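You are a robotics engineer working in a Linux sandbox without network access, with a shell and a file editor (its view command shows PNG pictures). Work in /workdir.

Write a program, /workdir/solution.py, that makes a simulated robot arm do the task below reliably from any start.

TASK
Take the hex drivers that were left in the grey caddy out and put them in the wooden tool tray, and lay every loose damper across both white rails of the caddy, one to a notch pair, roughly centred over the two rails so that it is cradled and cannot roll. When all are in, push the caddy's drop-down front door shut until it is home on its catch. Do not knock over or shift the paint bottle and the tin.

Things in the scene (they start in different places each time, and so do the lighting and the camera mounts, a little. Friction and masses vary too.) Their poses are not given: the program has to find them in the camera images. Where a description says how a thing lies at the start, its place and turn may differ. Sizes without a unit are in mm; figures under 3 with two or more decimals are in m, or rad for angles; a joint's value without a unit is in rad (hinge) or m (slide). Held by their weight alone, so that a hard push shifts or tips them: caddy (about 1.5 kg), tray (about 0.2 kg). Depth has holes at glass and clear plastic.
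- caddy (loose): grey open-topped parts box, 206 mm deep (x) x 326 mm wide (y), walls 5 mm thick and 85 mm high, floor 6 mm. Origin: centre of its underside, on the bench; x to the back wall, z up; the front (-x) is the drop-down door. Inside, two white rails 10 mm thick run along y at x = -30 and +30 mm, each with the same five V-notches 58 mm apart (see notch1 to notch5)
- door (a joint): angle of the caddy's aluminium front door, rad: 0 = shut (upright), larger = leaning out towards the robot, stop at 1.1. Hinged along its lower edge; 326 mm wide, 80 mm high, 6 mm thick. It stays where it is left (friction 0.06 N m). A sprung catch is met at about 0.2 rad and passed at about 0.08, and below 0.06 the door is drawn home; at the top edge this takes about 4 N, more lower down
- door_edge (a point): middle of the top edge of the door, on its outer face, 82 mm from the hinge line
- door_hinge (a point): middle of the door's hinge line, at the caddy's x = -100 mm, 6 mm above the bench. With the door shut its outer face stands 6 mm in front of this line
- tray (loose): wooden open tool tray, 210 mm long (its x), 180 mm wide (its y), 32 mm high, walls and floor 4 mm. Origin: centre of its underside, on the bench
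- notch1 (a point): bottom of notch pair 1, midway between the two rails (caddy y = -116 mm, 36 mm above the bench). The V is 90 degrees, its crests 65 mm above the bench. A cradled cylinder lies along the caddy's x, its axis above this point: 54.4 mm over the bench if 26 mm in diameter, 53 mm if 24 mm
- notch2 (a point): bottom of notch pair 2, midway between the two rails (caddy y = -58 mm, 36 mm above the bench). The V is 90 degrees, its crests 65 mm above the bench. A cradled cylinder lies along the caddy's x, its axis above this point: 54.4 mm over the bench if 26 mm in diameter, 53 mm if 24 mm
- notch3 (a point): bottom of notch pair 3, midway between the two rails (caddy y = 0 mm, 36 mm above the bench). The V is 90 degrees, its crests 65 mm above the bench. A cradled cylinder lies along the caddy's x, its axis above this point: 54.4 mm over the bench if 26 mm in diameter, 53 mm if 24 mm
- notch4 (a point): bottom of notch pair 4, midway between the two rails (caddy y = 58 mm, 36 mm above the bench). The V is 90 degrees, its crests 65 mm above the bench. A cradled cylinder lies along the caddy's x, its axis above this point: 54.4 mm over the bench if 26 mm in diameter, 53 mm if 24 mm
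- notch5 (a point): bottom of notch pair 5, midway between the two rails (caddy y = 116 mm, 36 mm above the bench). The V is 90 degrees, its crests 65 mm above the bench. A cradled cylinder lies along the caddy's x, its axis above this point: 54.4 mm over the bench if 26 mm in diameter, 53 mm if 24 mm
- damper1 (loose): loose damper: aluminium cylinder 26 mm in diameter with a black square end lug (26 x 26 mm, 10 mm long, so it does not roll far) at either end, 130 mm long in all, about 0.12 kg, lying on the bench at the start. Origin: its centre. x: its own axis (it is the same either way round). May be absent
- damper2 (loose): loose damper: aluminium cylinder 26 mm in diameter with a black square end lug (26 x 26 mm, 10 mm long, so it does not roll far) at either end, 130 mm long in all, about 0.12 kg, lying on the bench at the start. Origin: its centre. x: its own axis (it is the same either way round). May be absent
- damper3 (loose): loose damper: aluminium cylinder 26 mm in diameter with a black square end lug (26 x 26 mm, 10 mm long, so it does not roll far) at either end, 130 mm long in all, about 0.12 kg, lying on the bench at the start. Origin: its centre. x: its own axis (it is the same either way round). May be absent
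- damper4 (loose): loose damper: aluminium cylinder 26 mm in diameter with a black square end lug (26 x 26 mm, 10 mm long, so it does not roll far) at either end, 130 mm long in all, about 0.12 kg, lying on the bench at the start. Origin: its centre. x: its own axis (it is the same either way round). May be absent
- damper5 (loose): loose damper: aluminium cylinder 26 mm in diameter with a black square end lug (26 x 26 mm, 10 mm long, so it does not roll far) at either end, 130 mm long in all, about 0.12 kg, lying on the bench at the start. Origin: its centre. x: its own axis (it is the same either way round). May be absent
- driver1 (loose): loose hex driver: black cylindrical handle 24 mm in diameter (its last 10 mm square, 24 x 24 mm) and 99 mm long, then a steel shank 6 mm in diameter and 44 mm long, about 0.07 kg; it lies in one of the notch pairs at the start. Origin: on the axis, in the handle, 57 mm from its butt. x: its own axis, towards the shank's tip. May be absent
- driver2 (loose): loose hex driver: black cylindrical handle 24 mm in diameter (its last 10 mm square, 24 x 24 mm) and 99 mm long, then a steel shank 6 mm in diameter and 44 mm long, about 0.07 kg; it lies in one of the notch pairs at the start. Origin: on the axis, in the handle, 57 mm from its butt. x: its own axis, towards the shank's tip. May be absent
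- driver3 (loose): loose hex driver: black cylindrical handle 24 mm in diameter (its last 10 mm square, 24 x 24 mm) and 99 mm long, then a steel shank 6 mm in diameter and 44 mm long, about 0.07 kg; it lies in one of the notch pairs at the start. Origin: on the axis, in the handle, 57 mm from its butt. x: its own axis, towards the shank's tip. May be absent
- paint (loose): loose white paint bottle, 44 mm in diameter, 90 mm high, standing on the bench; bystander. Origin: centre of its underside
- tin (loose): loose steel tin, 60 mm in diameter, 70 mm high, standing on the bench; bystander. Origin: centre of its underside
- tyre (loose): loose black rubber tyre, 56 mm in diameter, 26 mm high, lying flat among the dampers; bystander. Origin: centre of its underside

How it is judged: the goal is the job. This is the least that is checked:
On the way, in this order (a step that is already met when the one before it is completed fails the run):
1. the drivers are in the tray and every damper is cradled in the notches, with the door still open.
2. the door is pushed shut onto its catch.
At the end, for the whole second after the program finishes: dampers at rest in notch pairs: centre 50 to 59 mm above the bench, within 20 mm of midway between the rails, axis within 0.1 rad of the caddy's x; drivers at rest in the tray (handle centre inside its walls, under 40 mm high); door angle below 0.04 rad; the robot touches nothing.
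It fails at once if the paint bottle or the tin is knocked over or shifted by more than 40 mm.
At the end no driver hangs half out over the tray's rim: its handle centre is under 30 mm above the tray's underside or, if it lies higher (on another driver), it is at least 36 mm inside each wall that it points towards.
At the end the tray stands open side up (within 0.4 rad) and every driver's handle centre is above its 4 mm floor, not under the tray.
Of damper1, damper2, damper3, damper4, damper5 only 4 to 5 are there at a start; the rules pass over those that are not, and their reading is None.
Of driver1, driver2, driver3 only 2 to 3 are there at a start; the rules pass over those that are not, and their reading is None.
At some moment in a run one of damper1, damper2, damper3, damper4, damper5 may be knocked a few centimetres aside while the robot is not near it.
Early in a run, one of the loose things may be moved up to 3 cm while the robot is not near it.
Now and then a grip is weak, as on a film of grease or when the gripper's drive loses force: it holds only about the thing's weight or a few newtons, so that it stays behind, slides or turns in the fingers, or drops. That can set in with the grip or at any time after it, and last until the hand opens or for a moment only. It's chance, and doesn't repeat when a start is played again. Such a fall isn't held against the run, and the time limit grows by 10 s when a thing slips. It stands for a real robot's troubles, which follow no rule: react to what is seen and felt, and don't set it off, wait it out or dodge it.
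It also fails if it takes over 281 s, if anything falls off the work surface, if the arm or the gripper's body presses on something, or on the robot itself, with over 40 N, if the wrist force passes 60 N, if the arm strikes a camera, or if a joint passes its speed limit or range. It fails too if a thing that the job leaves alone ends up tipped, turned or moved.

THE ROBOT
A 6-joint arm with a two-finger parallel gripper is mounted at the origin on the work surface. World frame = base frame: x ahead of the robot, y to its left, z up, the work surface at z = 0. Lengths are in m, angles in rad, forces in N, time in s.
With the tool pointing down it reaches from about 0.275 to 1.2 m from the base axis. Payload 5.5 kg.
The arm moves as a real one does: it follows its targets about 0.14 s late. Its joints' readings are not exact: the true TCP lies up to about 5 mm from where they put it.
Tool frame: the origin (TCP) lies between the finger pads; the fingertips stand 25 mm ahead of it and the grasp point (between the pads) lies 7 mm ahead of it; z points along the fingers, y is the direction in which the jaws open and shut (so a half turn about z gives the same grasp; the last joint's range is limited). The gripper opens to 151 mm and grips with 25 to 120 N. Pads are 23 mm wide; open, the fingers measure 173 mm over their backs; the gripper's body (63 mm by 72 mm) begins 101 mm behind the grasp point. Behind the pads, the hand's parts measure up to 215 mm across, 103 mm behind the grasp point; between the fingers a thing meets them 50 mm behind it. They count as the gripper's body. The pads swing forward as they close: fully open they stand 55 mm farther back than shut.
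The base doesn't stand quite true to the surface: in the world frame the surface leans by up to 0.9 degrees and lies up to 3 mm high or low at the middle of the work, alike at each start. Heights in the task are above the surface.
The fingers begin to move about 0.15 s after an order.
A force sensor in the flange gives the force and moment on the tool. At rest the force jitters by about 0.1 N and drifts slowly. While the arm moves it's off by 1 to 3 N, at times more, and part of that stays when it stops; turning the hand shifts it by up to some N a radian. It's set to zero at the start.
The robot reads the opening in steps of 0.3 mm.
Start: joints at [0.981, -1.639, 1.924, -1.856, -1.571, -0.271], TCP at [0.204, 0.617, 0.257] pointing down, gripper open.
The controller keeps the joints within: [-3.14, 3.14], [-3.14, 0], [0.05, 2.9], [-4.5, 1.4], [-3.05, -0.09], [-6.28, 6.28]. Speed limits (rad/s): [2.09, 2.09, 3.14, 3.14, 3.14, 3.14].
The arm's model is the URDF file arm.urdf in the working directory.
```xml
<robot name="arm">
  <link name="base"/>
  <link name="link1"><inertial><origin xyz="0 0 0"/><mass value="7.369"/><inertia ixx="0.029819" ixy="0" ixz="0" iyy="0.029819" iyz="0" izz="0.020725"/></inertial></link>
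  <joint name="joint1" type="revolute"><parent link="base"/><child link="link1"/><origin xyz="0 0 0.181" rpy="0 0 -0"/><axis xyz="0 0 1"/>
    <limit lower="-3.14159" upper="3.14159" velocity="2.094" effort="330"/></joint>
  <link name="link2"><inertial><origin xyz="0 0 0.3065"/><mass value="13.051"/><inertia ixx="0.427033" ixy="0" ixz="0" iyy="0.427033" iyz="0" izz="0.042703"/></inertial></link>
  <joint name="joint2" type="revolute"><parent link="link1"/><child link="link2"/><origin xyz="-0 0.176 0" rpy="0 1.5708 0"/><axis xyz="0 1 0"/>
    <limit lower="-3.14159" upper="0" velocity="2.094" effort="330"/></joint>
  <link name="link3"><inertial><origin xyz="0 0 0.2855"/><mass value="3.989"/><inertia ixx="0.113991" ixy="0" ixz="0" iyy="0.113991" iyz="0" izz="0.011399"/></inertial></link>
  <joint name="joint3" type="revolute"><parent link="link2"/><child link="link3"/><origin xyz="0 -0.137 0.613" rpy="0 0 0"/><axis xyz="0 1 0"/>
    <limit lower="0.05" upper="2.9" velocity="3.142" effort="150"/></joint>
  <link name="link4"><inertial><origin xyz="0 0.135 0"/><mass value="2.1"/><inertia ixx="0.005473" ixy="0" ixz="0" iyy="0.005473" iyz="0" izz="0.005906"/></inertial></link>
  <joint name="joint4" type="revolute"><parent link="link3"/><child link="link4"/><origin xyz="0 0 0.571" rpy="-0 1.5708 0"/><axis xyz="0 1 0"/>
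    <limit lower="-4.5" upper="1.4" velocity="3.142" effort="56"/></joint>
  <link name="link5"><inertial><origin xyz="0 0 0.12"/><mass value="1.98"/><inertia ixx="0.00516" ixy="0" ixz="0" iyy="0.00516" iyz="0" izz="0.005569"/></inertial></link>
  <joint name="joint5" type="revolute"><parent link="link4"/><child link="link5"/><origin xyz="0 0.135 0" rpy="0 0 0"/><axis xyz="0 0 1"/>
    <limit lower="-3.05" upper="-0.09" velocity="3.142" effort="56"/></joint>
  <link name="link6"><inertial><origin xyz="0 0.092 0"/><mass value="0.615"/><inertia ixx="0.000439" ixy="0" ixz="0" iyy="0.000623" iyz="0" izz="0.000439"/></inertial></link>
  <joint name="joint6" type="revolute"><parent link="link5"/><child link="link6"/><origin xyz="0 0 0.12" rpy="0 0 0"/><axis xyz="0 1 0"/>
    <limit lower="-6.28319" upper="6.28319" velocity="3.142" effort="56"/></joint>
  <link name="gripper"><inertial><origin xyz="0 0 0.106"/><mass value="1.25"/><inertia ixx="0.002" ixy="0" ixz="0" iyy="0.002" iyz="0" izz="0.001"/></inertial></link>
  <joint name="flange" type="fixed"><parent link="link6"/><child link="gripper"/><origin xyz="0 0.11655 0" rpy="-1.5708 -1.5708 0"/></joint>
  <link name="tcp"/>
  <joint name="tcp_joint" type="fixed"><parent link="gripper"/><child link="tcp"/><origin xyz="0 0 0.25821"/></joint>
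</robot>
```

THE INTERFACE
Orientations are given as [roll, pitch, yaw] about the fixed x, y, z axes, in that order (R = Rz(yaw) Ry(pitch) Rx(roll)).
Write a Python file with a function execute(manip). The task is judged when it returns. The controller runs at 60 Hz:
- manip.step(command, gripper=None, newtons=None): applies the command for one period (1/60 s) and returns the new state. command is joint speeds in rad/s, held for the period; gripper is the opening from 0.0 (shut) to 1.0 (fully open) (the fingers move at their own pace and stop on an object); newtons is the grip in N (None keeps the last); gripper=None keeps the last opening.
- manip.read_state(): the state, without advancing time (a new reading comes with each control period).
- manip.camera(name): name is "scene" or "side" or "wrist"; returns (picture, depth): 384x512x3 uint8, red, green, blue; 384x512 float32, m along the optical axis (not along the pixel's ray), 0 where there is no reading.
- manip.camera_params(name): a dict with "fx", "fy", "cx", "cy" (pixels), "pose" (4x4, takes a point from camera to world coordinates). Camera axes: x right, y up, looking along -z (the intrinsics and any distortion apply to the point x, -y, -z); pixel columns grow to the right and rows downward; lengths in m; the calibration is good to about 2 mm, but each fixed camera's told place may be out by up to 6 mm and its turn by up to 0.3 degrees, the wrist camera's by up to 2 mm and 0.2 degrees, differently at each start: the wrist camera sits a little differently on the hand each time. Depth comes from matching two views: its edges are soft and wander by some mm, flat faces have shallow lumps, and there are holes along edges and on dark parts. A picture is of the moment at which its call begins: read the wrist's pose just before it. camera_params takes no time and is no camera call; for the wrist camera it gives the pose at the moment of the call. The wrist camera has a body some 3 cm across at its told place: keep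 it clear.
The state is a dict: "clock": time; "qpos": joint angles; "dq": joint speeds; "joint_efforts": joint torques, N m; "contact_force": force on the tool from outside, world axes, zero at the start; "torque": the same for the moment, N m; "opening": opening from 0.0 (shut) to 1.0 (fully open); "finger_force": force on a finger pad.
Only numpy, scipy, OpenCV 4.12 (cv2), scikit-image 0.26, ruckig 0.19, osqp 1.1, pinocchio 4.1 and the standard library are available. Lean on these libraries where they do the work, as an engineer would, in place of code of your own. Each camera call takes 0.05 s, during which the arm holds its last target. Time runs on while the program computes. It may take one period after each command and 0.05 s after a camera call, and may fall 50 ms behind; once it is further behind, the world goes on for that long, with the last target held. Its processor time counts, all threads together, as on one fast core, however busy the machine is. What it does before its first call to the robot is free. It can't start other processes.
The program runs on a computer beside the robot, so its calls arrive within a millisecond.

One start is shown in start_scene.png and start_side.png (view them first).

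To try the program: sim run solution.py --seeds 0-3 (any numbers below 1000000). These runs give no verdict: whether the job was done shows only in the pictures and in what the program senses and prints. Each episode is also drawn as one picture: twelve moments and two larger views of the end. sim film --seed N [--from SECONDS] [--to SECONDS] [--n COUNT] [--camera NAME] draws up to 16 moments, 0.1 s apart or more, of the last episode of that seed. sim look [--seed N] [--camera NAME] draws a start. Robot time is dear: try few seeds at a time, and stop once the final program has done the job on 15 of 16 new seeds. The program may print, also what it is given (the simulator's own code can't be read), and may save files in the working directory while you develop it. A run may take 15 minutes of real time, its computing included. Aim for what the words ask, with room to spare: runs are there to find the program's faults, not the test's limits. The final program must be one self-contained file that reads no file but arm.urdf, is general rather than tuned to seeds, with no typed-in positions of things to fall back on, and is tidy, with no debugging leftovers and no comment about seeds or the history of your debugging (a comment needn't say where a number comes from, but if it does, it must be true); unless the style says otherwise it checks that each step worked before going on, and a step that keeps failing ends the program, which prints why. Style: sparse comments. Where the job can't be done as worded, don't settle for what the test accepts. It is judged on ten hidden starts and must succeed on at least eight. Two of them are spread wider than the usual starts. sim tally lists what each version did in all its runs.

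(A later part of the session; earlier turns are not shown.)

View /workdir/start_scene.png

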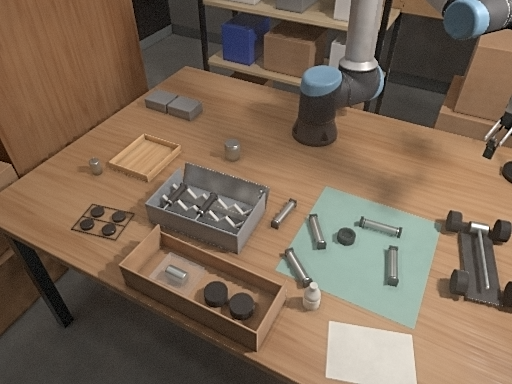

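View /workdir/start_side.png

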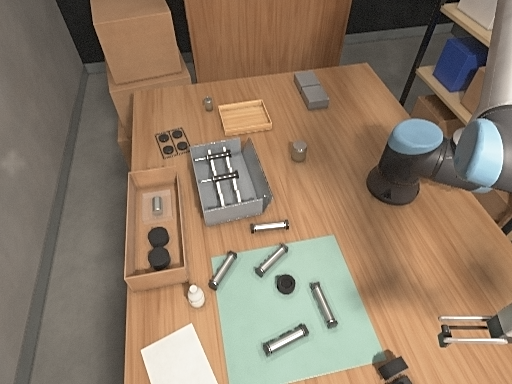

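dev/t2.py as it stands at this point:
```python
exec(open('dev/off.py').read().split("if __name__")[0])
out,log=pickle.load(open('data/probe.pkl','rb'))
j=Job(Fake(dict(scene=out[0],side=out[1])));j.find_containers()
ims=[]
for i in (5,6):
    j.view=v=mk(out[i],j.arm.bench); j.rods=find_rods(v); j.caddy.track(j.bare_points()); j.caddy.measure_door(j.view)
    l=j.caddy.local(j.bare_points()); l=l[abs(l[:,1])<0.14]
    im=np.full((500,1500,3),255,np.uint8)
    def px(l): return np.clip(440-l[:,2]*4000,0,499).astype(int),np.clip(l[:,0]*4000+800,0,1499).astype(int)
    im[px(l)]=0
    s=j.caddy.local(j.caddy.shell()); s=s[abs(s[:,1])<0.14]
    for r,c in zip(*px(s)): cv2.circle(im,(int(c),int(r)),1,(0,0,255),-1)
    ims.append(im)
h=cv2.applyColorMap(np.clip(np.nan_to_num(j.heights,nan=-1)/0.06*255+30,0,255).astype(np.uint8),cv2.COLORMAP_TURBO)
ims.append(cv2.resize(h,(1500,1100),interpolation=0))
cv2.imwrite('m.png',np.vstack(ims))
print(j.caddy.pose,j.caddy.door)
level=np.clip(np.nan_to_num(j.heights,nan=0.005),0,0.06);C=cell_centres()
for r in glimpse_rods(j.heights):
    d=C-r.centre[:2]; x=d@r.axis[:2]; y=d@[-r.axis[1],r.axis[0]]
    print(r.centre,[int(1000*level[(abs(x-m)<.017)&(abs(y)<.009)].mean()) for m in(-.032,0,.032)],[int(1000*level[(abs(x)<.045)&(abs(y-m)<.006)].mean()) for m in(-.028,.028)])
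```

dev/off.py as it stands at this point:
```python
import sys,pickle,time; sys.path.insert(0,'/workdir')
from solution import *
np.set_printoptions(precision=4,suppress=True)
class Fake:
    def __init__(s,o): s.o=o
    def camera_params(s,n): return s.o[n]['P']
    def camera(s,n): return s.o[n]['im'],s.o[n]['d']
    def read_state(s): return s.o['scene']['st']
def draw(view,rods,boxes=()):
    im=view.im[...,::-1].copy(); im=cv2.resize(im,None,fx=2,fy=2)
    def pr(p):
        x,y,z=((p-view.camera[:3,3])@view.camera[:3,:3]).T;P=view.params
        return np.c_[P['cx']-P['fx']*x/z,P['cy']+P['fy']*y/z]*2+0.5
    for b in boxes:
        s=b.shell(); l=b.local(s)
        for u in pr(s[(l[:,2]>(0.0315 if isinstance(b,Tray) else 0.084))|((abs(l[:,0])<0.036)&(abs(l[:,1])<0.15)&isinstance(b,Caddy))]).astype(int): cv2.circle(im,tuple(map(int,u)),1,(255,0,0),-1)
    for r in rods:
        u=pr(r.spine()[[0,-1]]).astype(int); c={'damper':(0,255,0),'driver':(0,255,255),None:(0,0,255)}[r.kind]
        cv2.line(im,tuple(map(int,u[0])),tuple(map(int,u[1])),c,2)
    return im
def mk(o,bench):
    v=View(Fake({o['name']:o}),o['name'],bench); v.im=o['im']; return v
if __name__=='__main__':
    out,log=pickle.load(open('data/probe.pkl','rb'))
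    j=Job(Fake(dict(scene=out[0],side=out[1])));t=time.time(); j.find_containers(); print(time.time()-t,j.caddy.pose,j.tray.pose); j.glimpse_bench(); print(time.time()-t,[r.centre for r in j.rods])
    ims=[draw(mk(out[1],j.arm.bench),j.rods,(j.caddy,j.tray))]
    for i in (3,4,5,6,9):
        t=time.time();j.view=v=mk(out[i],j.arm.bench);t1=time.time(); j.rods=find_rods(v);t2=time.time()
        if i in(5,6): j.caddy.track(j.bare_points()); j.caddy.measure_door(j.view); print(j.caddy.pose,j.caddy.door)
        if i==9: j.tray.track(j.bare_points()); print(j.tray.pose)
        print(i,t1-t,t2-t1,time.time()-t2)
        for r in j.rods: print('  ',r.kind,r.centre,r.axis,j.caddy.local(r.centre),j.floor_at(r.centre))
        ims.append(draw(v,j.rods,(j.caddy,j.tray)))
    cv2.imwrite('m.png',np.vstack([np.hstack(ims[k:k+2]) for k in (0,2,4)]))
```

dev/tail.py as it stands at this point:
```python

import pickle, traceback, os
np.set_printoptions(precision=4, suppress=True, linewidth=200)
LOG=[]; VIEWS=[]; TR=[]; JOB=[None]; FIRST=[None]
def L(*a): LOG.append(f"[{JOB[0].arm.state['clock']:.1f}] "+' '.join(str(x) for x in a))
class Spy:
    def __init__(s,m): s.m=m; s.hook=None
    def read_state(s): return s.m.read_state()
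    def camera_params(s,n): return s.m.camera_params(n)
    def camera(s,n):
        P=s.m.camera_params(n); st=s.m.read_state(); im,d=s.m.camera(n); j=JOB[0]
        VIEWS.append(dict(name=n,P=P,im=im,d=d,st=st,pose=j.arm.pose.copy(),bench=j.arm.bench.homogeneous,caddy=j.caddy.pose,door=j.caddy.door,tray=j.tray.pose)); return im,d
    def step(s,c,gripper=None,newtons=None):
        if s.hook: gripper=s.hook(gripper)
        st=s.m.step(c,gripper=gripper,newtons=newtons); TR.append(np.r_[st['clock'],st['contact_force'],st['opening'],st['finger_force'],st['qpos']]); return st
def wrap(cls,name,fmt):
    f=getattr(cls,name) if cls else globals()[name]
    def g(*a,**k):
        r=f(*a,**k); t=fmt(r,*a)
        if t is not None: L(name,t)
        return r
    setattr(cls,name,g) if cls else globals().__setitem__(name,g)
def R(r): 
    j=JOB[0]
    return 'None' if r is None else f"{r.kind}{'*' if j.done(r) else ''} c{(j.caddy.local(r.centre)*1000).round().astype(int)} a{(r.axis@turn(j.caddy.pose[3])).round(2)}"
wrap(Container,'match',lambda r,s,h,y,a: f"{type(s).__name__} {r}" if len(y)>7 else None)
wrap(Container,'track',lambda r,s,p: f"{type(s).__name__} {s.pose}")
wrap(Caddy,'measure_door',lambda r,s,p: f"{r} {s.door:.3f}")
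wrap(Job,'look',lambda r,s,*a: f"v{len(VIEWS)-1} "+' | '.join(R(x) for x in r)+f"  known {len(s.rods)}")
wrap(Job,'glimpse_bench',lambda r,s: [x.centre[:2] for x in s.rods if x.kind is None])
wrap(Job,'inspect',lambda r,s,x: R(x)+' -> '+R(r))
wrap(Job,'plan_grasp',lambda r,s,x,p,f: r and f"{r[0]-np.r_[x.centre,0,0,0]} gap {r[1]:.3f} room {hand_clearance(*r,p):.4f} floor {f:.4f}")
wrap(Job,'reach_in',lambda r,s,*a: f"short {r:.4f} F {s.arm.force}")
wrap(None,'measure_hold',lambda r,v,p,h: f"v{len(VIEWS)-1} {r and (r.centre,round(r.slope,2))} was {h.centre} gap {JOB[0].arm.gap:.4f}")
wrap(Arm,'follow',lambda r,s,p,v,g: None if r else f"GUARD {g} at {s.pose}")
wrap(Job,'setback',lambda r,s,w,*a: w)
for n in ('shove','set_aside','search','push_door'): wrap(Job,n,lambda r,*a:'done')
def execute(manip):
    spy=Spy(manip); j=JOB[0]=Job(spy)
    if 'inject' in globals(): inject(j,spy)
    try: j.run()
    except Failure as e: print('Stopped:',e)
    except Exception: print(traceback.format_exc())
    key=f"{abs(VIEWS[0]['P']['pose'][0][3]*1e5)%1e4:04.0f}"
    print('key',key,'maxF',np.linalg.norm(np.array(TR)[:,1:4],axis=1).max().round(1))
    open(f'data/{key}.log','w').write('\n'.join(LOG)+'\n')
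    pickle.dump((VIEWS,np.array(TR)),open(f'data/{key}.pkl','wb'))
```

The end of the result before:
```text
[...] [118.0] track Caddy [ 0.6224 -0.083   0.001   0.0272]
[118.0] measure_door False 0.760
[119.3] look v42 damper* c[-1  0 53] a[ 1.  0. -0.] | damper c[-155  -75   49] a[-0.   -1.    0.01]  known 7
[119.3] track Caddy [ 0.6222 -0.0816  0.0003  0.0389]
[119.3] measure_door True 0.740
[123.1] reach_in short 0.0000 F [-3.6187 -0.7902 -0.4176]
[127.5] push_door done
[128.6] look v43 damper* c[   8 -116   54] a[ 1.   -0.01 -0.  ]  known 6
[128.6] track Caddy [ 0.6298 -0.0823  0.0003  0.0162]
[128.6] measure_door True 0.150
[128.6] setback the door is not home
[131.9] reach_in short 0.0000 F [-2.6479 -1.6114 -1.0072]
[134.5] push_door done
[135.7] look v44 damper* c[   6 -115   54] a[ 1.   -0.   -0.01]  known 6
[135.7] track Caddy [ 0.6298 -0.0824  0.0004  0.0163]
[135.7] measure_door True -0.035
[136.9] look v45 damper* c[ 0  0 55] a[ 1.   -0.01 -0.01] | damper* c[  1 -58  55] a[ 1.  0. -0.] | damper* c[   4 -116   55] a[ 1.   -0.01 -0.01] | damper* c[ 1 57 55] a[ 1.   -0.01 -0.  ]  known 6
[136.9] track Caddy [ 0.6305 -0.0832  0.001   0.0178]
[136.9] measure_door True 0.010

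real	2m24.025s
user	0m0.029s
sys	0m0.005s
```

View /workdir/pics/film_2_3.png

```bash
cd /workdir; cat > dev/v.py <<'E'
exec(open('dev/off.py').read().split("if __name__")[0])
def load(key): return pickle.load(open(f'data/{key}.pkl','rb'))
def setup(o):
    v=mk(o,pin.SE3(o['bench'])); c=Caddy(); c.pose=o['caddy']; c.door=o['door']; t=Tray(); t.pose=o['tray']; return v,c,t
if __name__=='__main__':
    V,TR=load(sys.argv[1]); ims=[]
    for i in map(int,sys.argv[2:]):
        v,c,t=setup(V[i]); im=draw(v,find_rods(v) if V[i]['name']=='wrist' else [],(c,t)); cv2.putText(im,str(i),(5,30),0,1,(0,255,255),2); ims.append(cv2.resize(im,None,fx=.6,fy=.6,interpolation=cv2.INTER_AREA))
    while len(ims)%3: ims.append(ims[0]*0)
    cv2.imwrite('m.png',np.vstack([np.hstack(ims[k:k+3]) for k in range(0,len(ims),3)]))
E
python dev/v.py 8967 3 5 14 23 24 33 35 43 44; python -c "
import pickle,numpy as np
np.set_printoptions(precision=1,suppress=True,linewidth=200)
V,T=pickle.load(open('data/8967.pkl','rb'))
F=np.linalg.norm(T[:,1:4],axis=1)
for a,b,k in((10.9+2,13.6,2),(43.3,44.3,2),(51,52.2,3),(100.6,102.2,3),(123.1,127,5),(132,134,5)):
  m=(T[:,0]>a)&(T[:,0]<b);print(a);print((T[m][::k,1:6]*[1,1,1,151,1]).T)
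print(T[F>12,0])"
```

View /workdir/m.png

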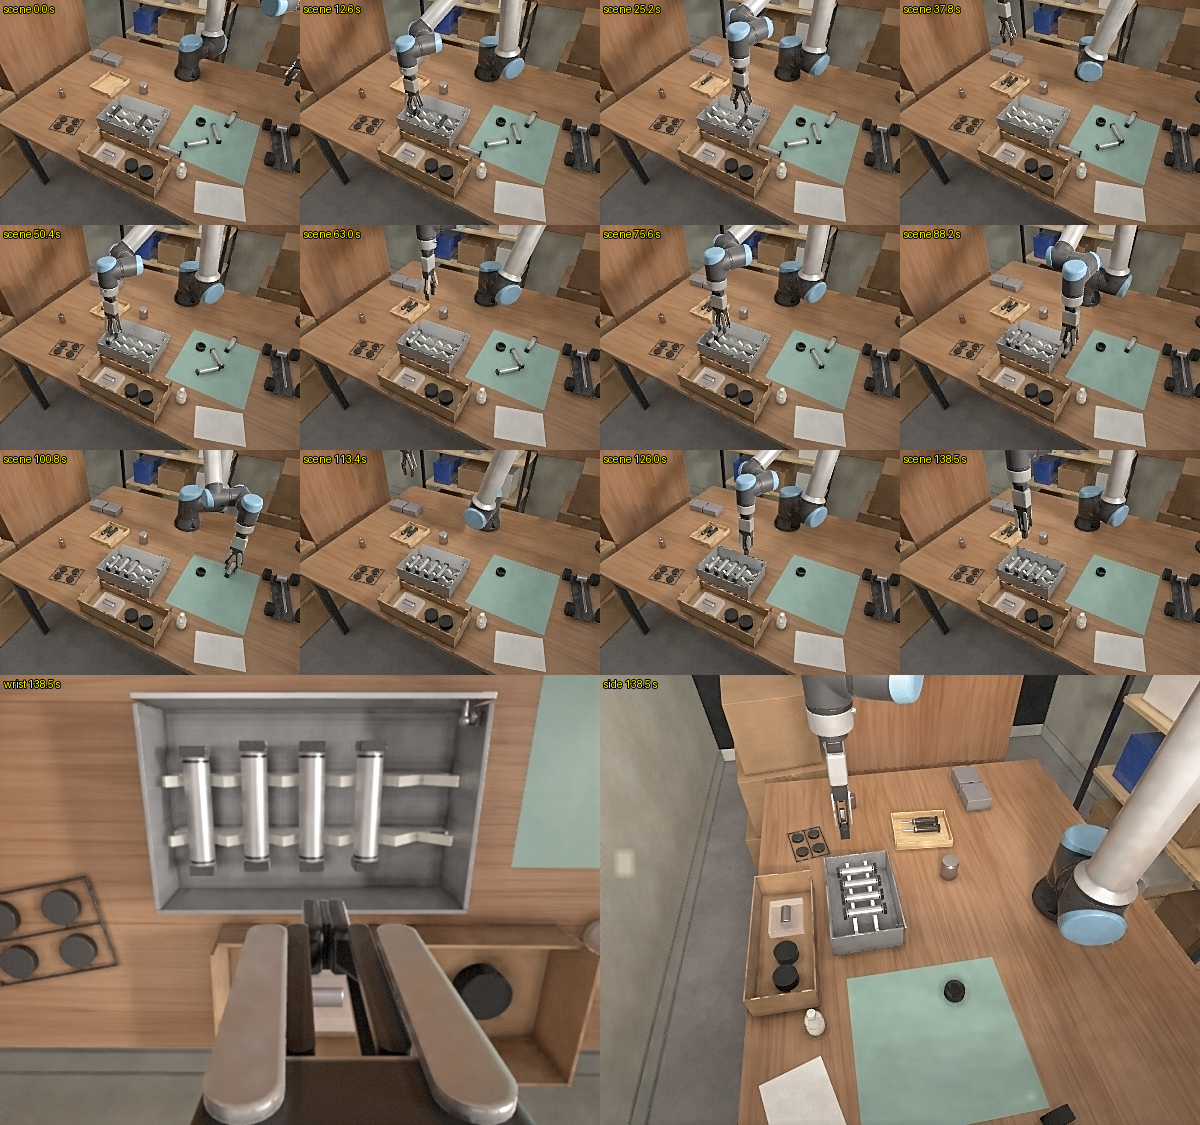

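```text
12.9
[[ 0.1 -0.1 -0.1 -0.2 -0.2 -0.3 -0.7 -0.2 -0.2 -3.7 -3.4 -3.7 -3.4 -3.3 -3.5 -3.6 -3.2 -1.   0.  -0.2 -0.2]
 [-1.9 -2.  -2.1 -1.9 -2.  -2.  -1.9 -2.1 -2.1 -5.9 -0.7 -2.1 -1.9 -2.  -2.  -1.9 -2.  -2.9 -3.3 -1.9 -2.3]
 [-0.6 -1.1 -0.7 -0.6 -0.8 -0.9 -1.  -1.  -0.7  9.2  9.8  7.9  7.7  7.8  7.4  7.2  6.4  3.3 -1.6 -3.  -4.7]
 [39.  39.  39.  39.  39.  39.  37.4 32.5 27.2 22.3 20.1 20.1 20.1 20.1 20.1 20.1 20.1 20.1 20.1 20.1 20.1]
 [ 0.   0.   0.   0.   0.   0.   0.   0.   0.  24.5 60.  59.9 59.9 59.9 59.9 59.9 60.  60.2 60.5 60.5 60.6]]
43.3
[[-2.1 -2.3 -2.3 -2.3 -2.3 -2.1 -2.3 -2.3 -1.9 -2.  -2.4 -9.5 -3.6 -3.3 -3.4 -3.3 -3.4 -3.5 -2.2 -1.6 -2.7 -2.5 -2.3 -2.  -1.9 -1.6 -1.8 -2.7 -2.  -1.1]
 [-2.8 -2.8 -3.1 -3.2 -3.  -3.1 -3.1 -3.  -3.1 -3.2 -3.4 -3.3 -2.9 -2.5 -3.  -2.8 -3.  -2.6 -2.6 -3.2 -2.9 -2.9 -3.4 -3.2 -2.9 -2.7 -3.7 -3.3 -3.1 -3.2]
 [ 0.2  0.1  0.3 -0.3  0.1  0.4  0.2  0.2  0.4  0.   2.2 22.3  7.2  8.1  8.3  8.2  8.8  7.9  5.2  0.1 -2.4 -3.4 -3.5 -3.9 -4.4 -4.1 -4.  -3.4 -2.6 -2.7]
 [48.  48.  48.  48.  48.  48.  46.4 41.8 36.2 30.9 25.7 21.7 21.7 21.7 21.7 21.7 21.7 21.7 21.7 21.3 21.3 21.3 21.3 21.3 21.3 21.3 21.3 21.3 21.3 21.3]
 [ 0.   0.   0.   0.   0.   0.   0.   0.   0.   0.   2.5 60.  61.8 61.9 61.9 61.9 61.9 61.9 61.6 60.9 61.  61.  61.  61.  61.  61.  61.  61.  61.  61. ]]
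51
[[-2.  -2.5 -2.4 -2.2 -2.  -2.2 -2.3 -2.4 -2.3 -2.2 -2.4 -2.3 -2.2 -2.6 -0.7  0.2  0.3  0.6  0.2  0.5  0.2  1.4 -0.1  0.1]
 [ 2.8  3.1  3.1  2.8  3.5  2.7  3.2  3.   3.3  3.   3.1  3.4  2.8  3.3  2.2 -2.  -2.  -2.  -1.7 -1.8 -1.4 -1.6 -2.  -1.5]
 [ 7.5  7.4  7.6  7.8  7.8  7.8  7.4  7.2  7.6  7.5  7.4  7.4  7.1  7.6  3.3 -0.7 -0.5 -0.8 -0.7 -1.1 -1.3 -1.9 -2.7 -2.2]
 [21.3 21.3 21.3 21.3 21.3 21.3 21.3 21.3 21.3 21.3 21.3 21.3 21.3 21.3 23.2 30.6 36.5 37.1 37.1 37.1 37.1 37.1 37.1 37.1]
 [62.1 62.1 62.1 62.1 62.1 62.1 62.1 62.1 62.1 62.1 62.1 62.1 62.1 62.1 40.6  0.   0.   0.   0.   0.   0.   0.   0.   0. ]]
100.6
[[ -3.5  -3.5  -3.3  -3.4  -3.4  -3.3 -15.1  -5.6  -5.7  -5.9  -5.7  -3.8  -2.8  -3.7  -2.8  -2.7  -3.   -2.9  -2.1  -2.1  -3.   -2.5  -2.2  -3.4  -1.8  -2.3  -1.7  -2.3  -2.4  -2.4  -2.5  -3.1]
 [  0.3   0.2   0.    0.    0.3   0.1  -6.   -1.5  -1.1  -1.7  -1.7  -0.6  -0.1  -0.   -0.2  -0.6  -0.8  -0.6  -0.9  -0.7  -1.   -0.5  -0.9  -1.2  -0.3  -1.3  -0.7  -0.6  -0.7  -0.1  -0.1  -0.3]
 [ -0.4  -0.8  -0.6  -0.7  -0.8  -1.   32.3  11.5  12.4  12.6  12.4   8.7  -2.2  -3.   -3.4  -4.2  -4.6  -4.   -2.7  -3.3  -2.6  -2.1  -1.2   0.1  -1.3  -0.6  -0.7  -1.   -2.3  -2.9  -3.1  -3.1]
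 [ 48.   48.   48.   46.4  39.   30.9  23.5  21.7  21.7  21.7  21.7  21.7  21.3  21.3  21.3  21.3  21.3  21.3  21.3  24.8  25.4  20.1  20.1  20.1  20.1  20.1  20.1  20.1  20.1  20.1  20.1  20.1]
 [  0.    0.    0.    0.    0.    0.   34.5  60.6  60.7  60.7  60.7  60.3  61.   61.1  61.1  61.1  61.1  61.1  61.   17.3   8.4  66.8  66.8  66.8  66.8  66.8  66.8  66.8  66.8  66.8  66.8  66.8]]
123.1
[[-3.3 -3.7 -4.1 -3.7 -3.4 -3.9 -3.4 -4.6 -4.  -4.1 -4.1 -3.  -3.4 -3.6 -2.9 -3.2 -3.8 -3.7 -4.4 -3.6 -3.4 -3.7 -4.7 -8.2 -8.5 -8.4 -8.1 -7.8 -7.4 -6.5 -7.1 -7.  -6.2 -6.4 -6.7 -7.  -6.7 -6.6 -6.5
  -6.6 -6.4 -6.6 -6.4 -3.2 -2.2 -2.9 -3.5]
 [-0.6 -0.5 -0.6 -0.8 -1.1 -1.7  0.3 -0.8 -0.7 -1.5 -1.4 -0.8 -0.8 -0.8 -1.4 -1.6 -0.9 -0.8 -1.  -2.1 -0.8 -0.1 -0.8 -1.  -0.7 -0.8 -0.5 -0.8 -0.5 -0.4 -0.5 -0.6 -0.2 -0.2 -0.6 -0.6 -1.  -0.8 -0.5
  -0.5 -0.6 -0.7 -0.8 -0.6 -0.8 -0.8 -1.1]
 [-0.6 -0.3 -0.3 -0.9 -1.1 -1.4 -1.3 -2.4 -2.9 -1.7 -2.2 -2.3 -1.3 -1.1 -1.7 -1.9 -1.3 -1.9 -2.2 -2.  -1.5 -0.5  0.9  2.4  2.5  1.1 -0.7 -1.9 -2.6 -3.9 -4.4 -5.3 -5.  -5.  -5.1 -4.8 -4.9 -5.1 -5.2
  -5.2 -5.  -4.9 -4.7 -1.7 -0.3 -1.7 -1.7]
 [ 0.   0.   0.   0.   0.   0.   0.  -0.  -0.  -0.  -0.  -0.  -0.  -0.  -0.  -0.  -0.  -0.  -0.  -0.  -0.  -0.  -0.   0.   0.   0.   0.   0.  -0.  -0.  -0.  -0.  -0.  -0.  -0.  -0.  -0.  -0.  -0.
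  -0.  -0.  -0.  -0.  -0.  -0.   0.   0. ]
 [ 0.   0.   0.   0.   0.   0.   0.   0.5  0.5  0.5  0.5  0.5  0.5  0.5  0.5  0.4  0.4  0.4  0.4  0.4  0.5  0.6  0.9  2.6  2.7  2.6  2.4  2.3  2.2  2.   1.9  1.9  1.8  1.8  1.9  1.9  1.9  1.9  1.9
   1.9  1.9  1.9  1.8  0.5  0.   0.   0. ]]
132
[[-2.9 -3.1 -3.8 -3.3 -2.7 -4.7 -8.3 -8.3 -8.2 -8.2 -7.1 -6.9 -6.3 -5.9 -5.1 -3.7 -3.9 -3.5 -2.9 -3.1 -3.2 -2.5 -2.4 -2.7]
 [-1.6 -1.2 -1.3 -1.1 -1.9 -1.4 -1.7 -1.6 -1.5 -1.3 -1.2 -1.3 -0.4 -1.1 -1.2 -1.1 -0.7 -0.3  0.4  0.2  0.2  0.2 -0.6 -1.1]
 [-0.5 -0.8 -0.7 -0.1 -0.9 -0.7  3.4  4.5  5.1  4.8  4.4  3.5  2.9  1.6  1.2  0.4  0.4 -0.6 -1.3 -1.1 -1.2 -1.3 -1.5 -0.9]
 [ 0.   0.   0.   0.   0.  -0.   0.   0.   0.   0.   0.   0.   0.   0.   0.   0.   0.   0.   0.   0.   0.   0.  -0.   0. ]
 [ 0.   0.   0.   0.   0.   1.   3.   3.   3.   2.7  2.4  2.   1.7  1.3  1.   0.7  0.4  0.2  0.1  0.   0.   0.   0.   0. ]]
[ 13.2  27.9  27.9  43.7  43.7  70.9  70.9  85.5  85.5  85.5  85.5  85.6  85.6  85.6  85.6  85.6  85.6  85.7  85.7 100.9 100.9 100.9 101.  101.  101.  101.  101.  101.  101.1 101.1 101.1 101.1 101.1]
```

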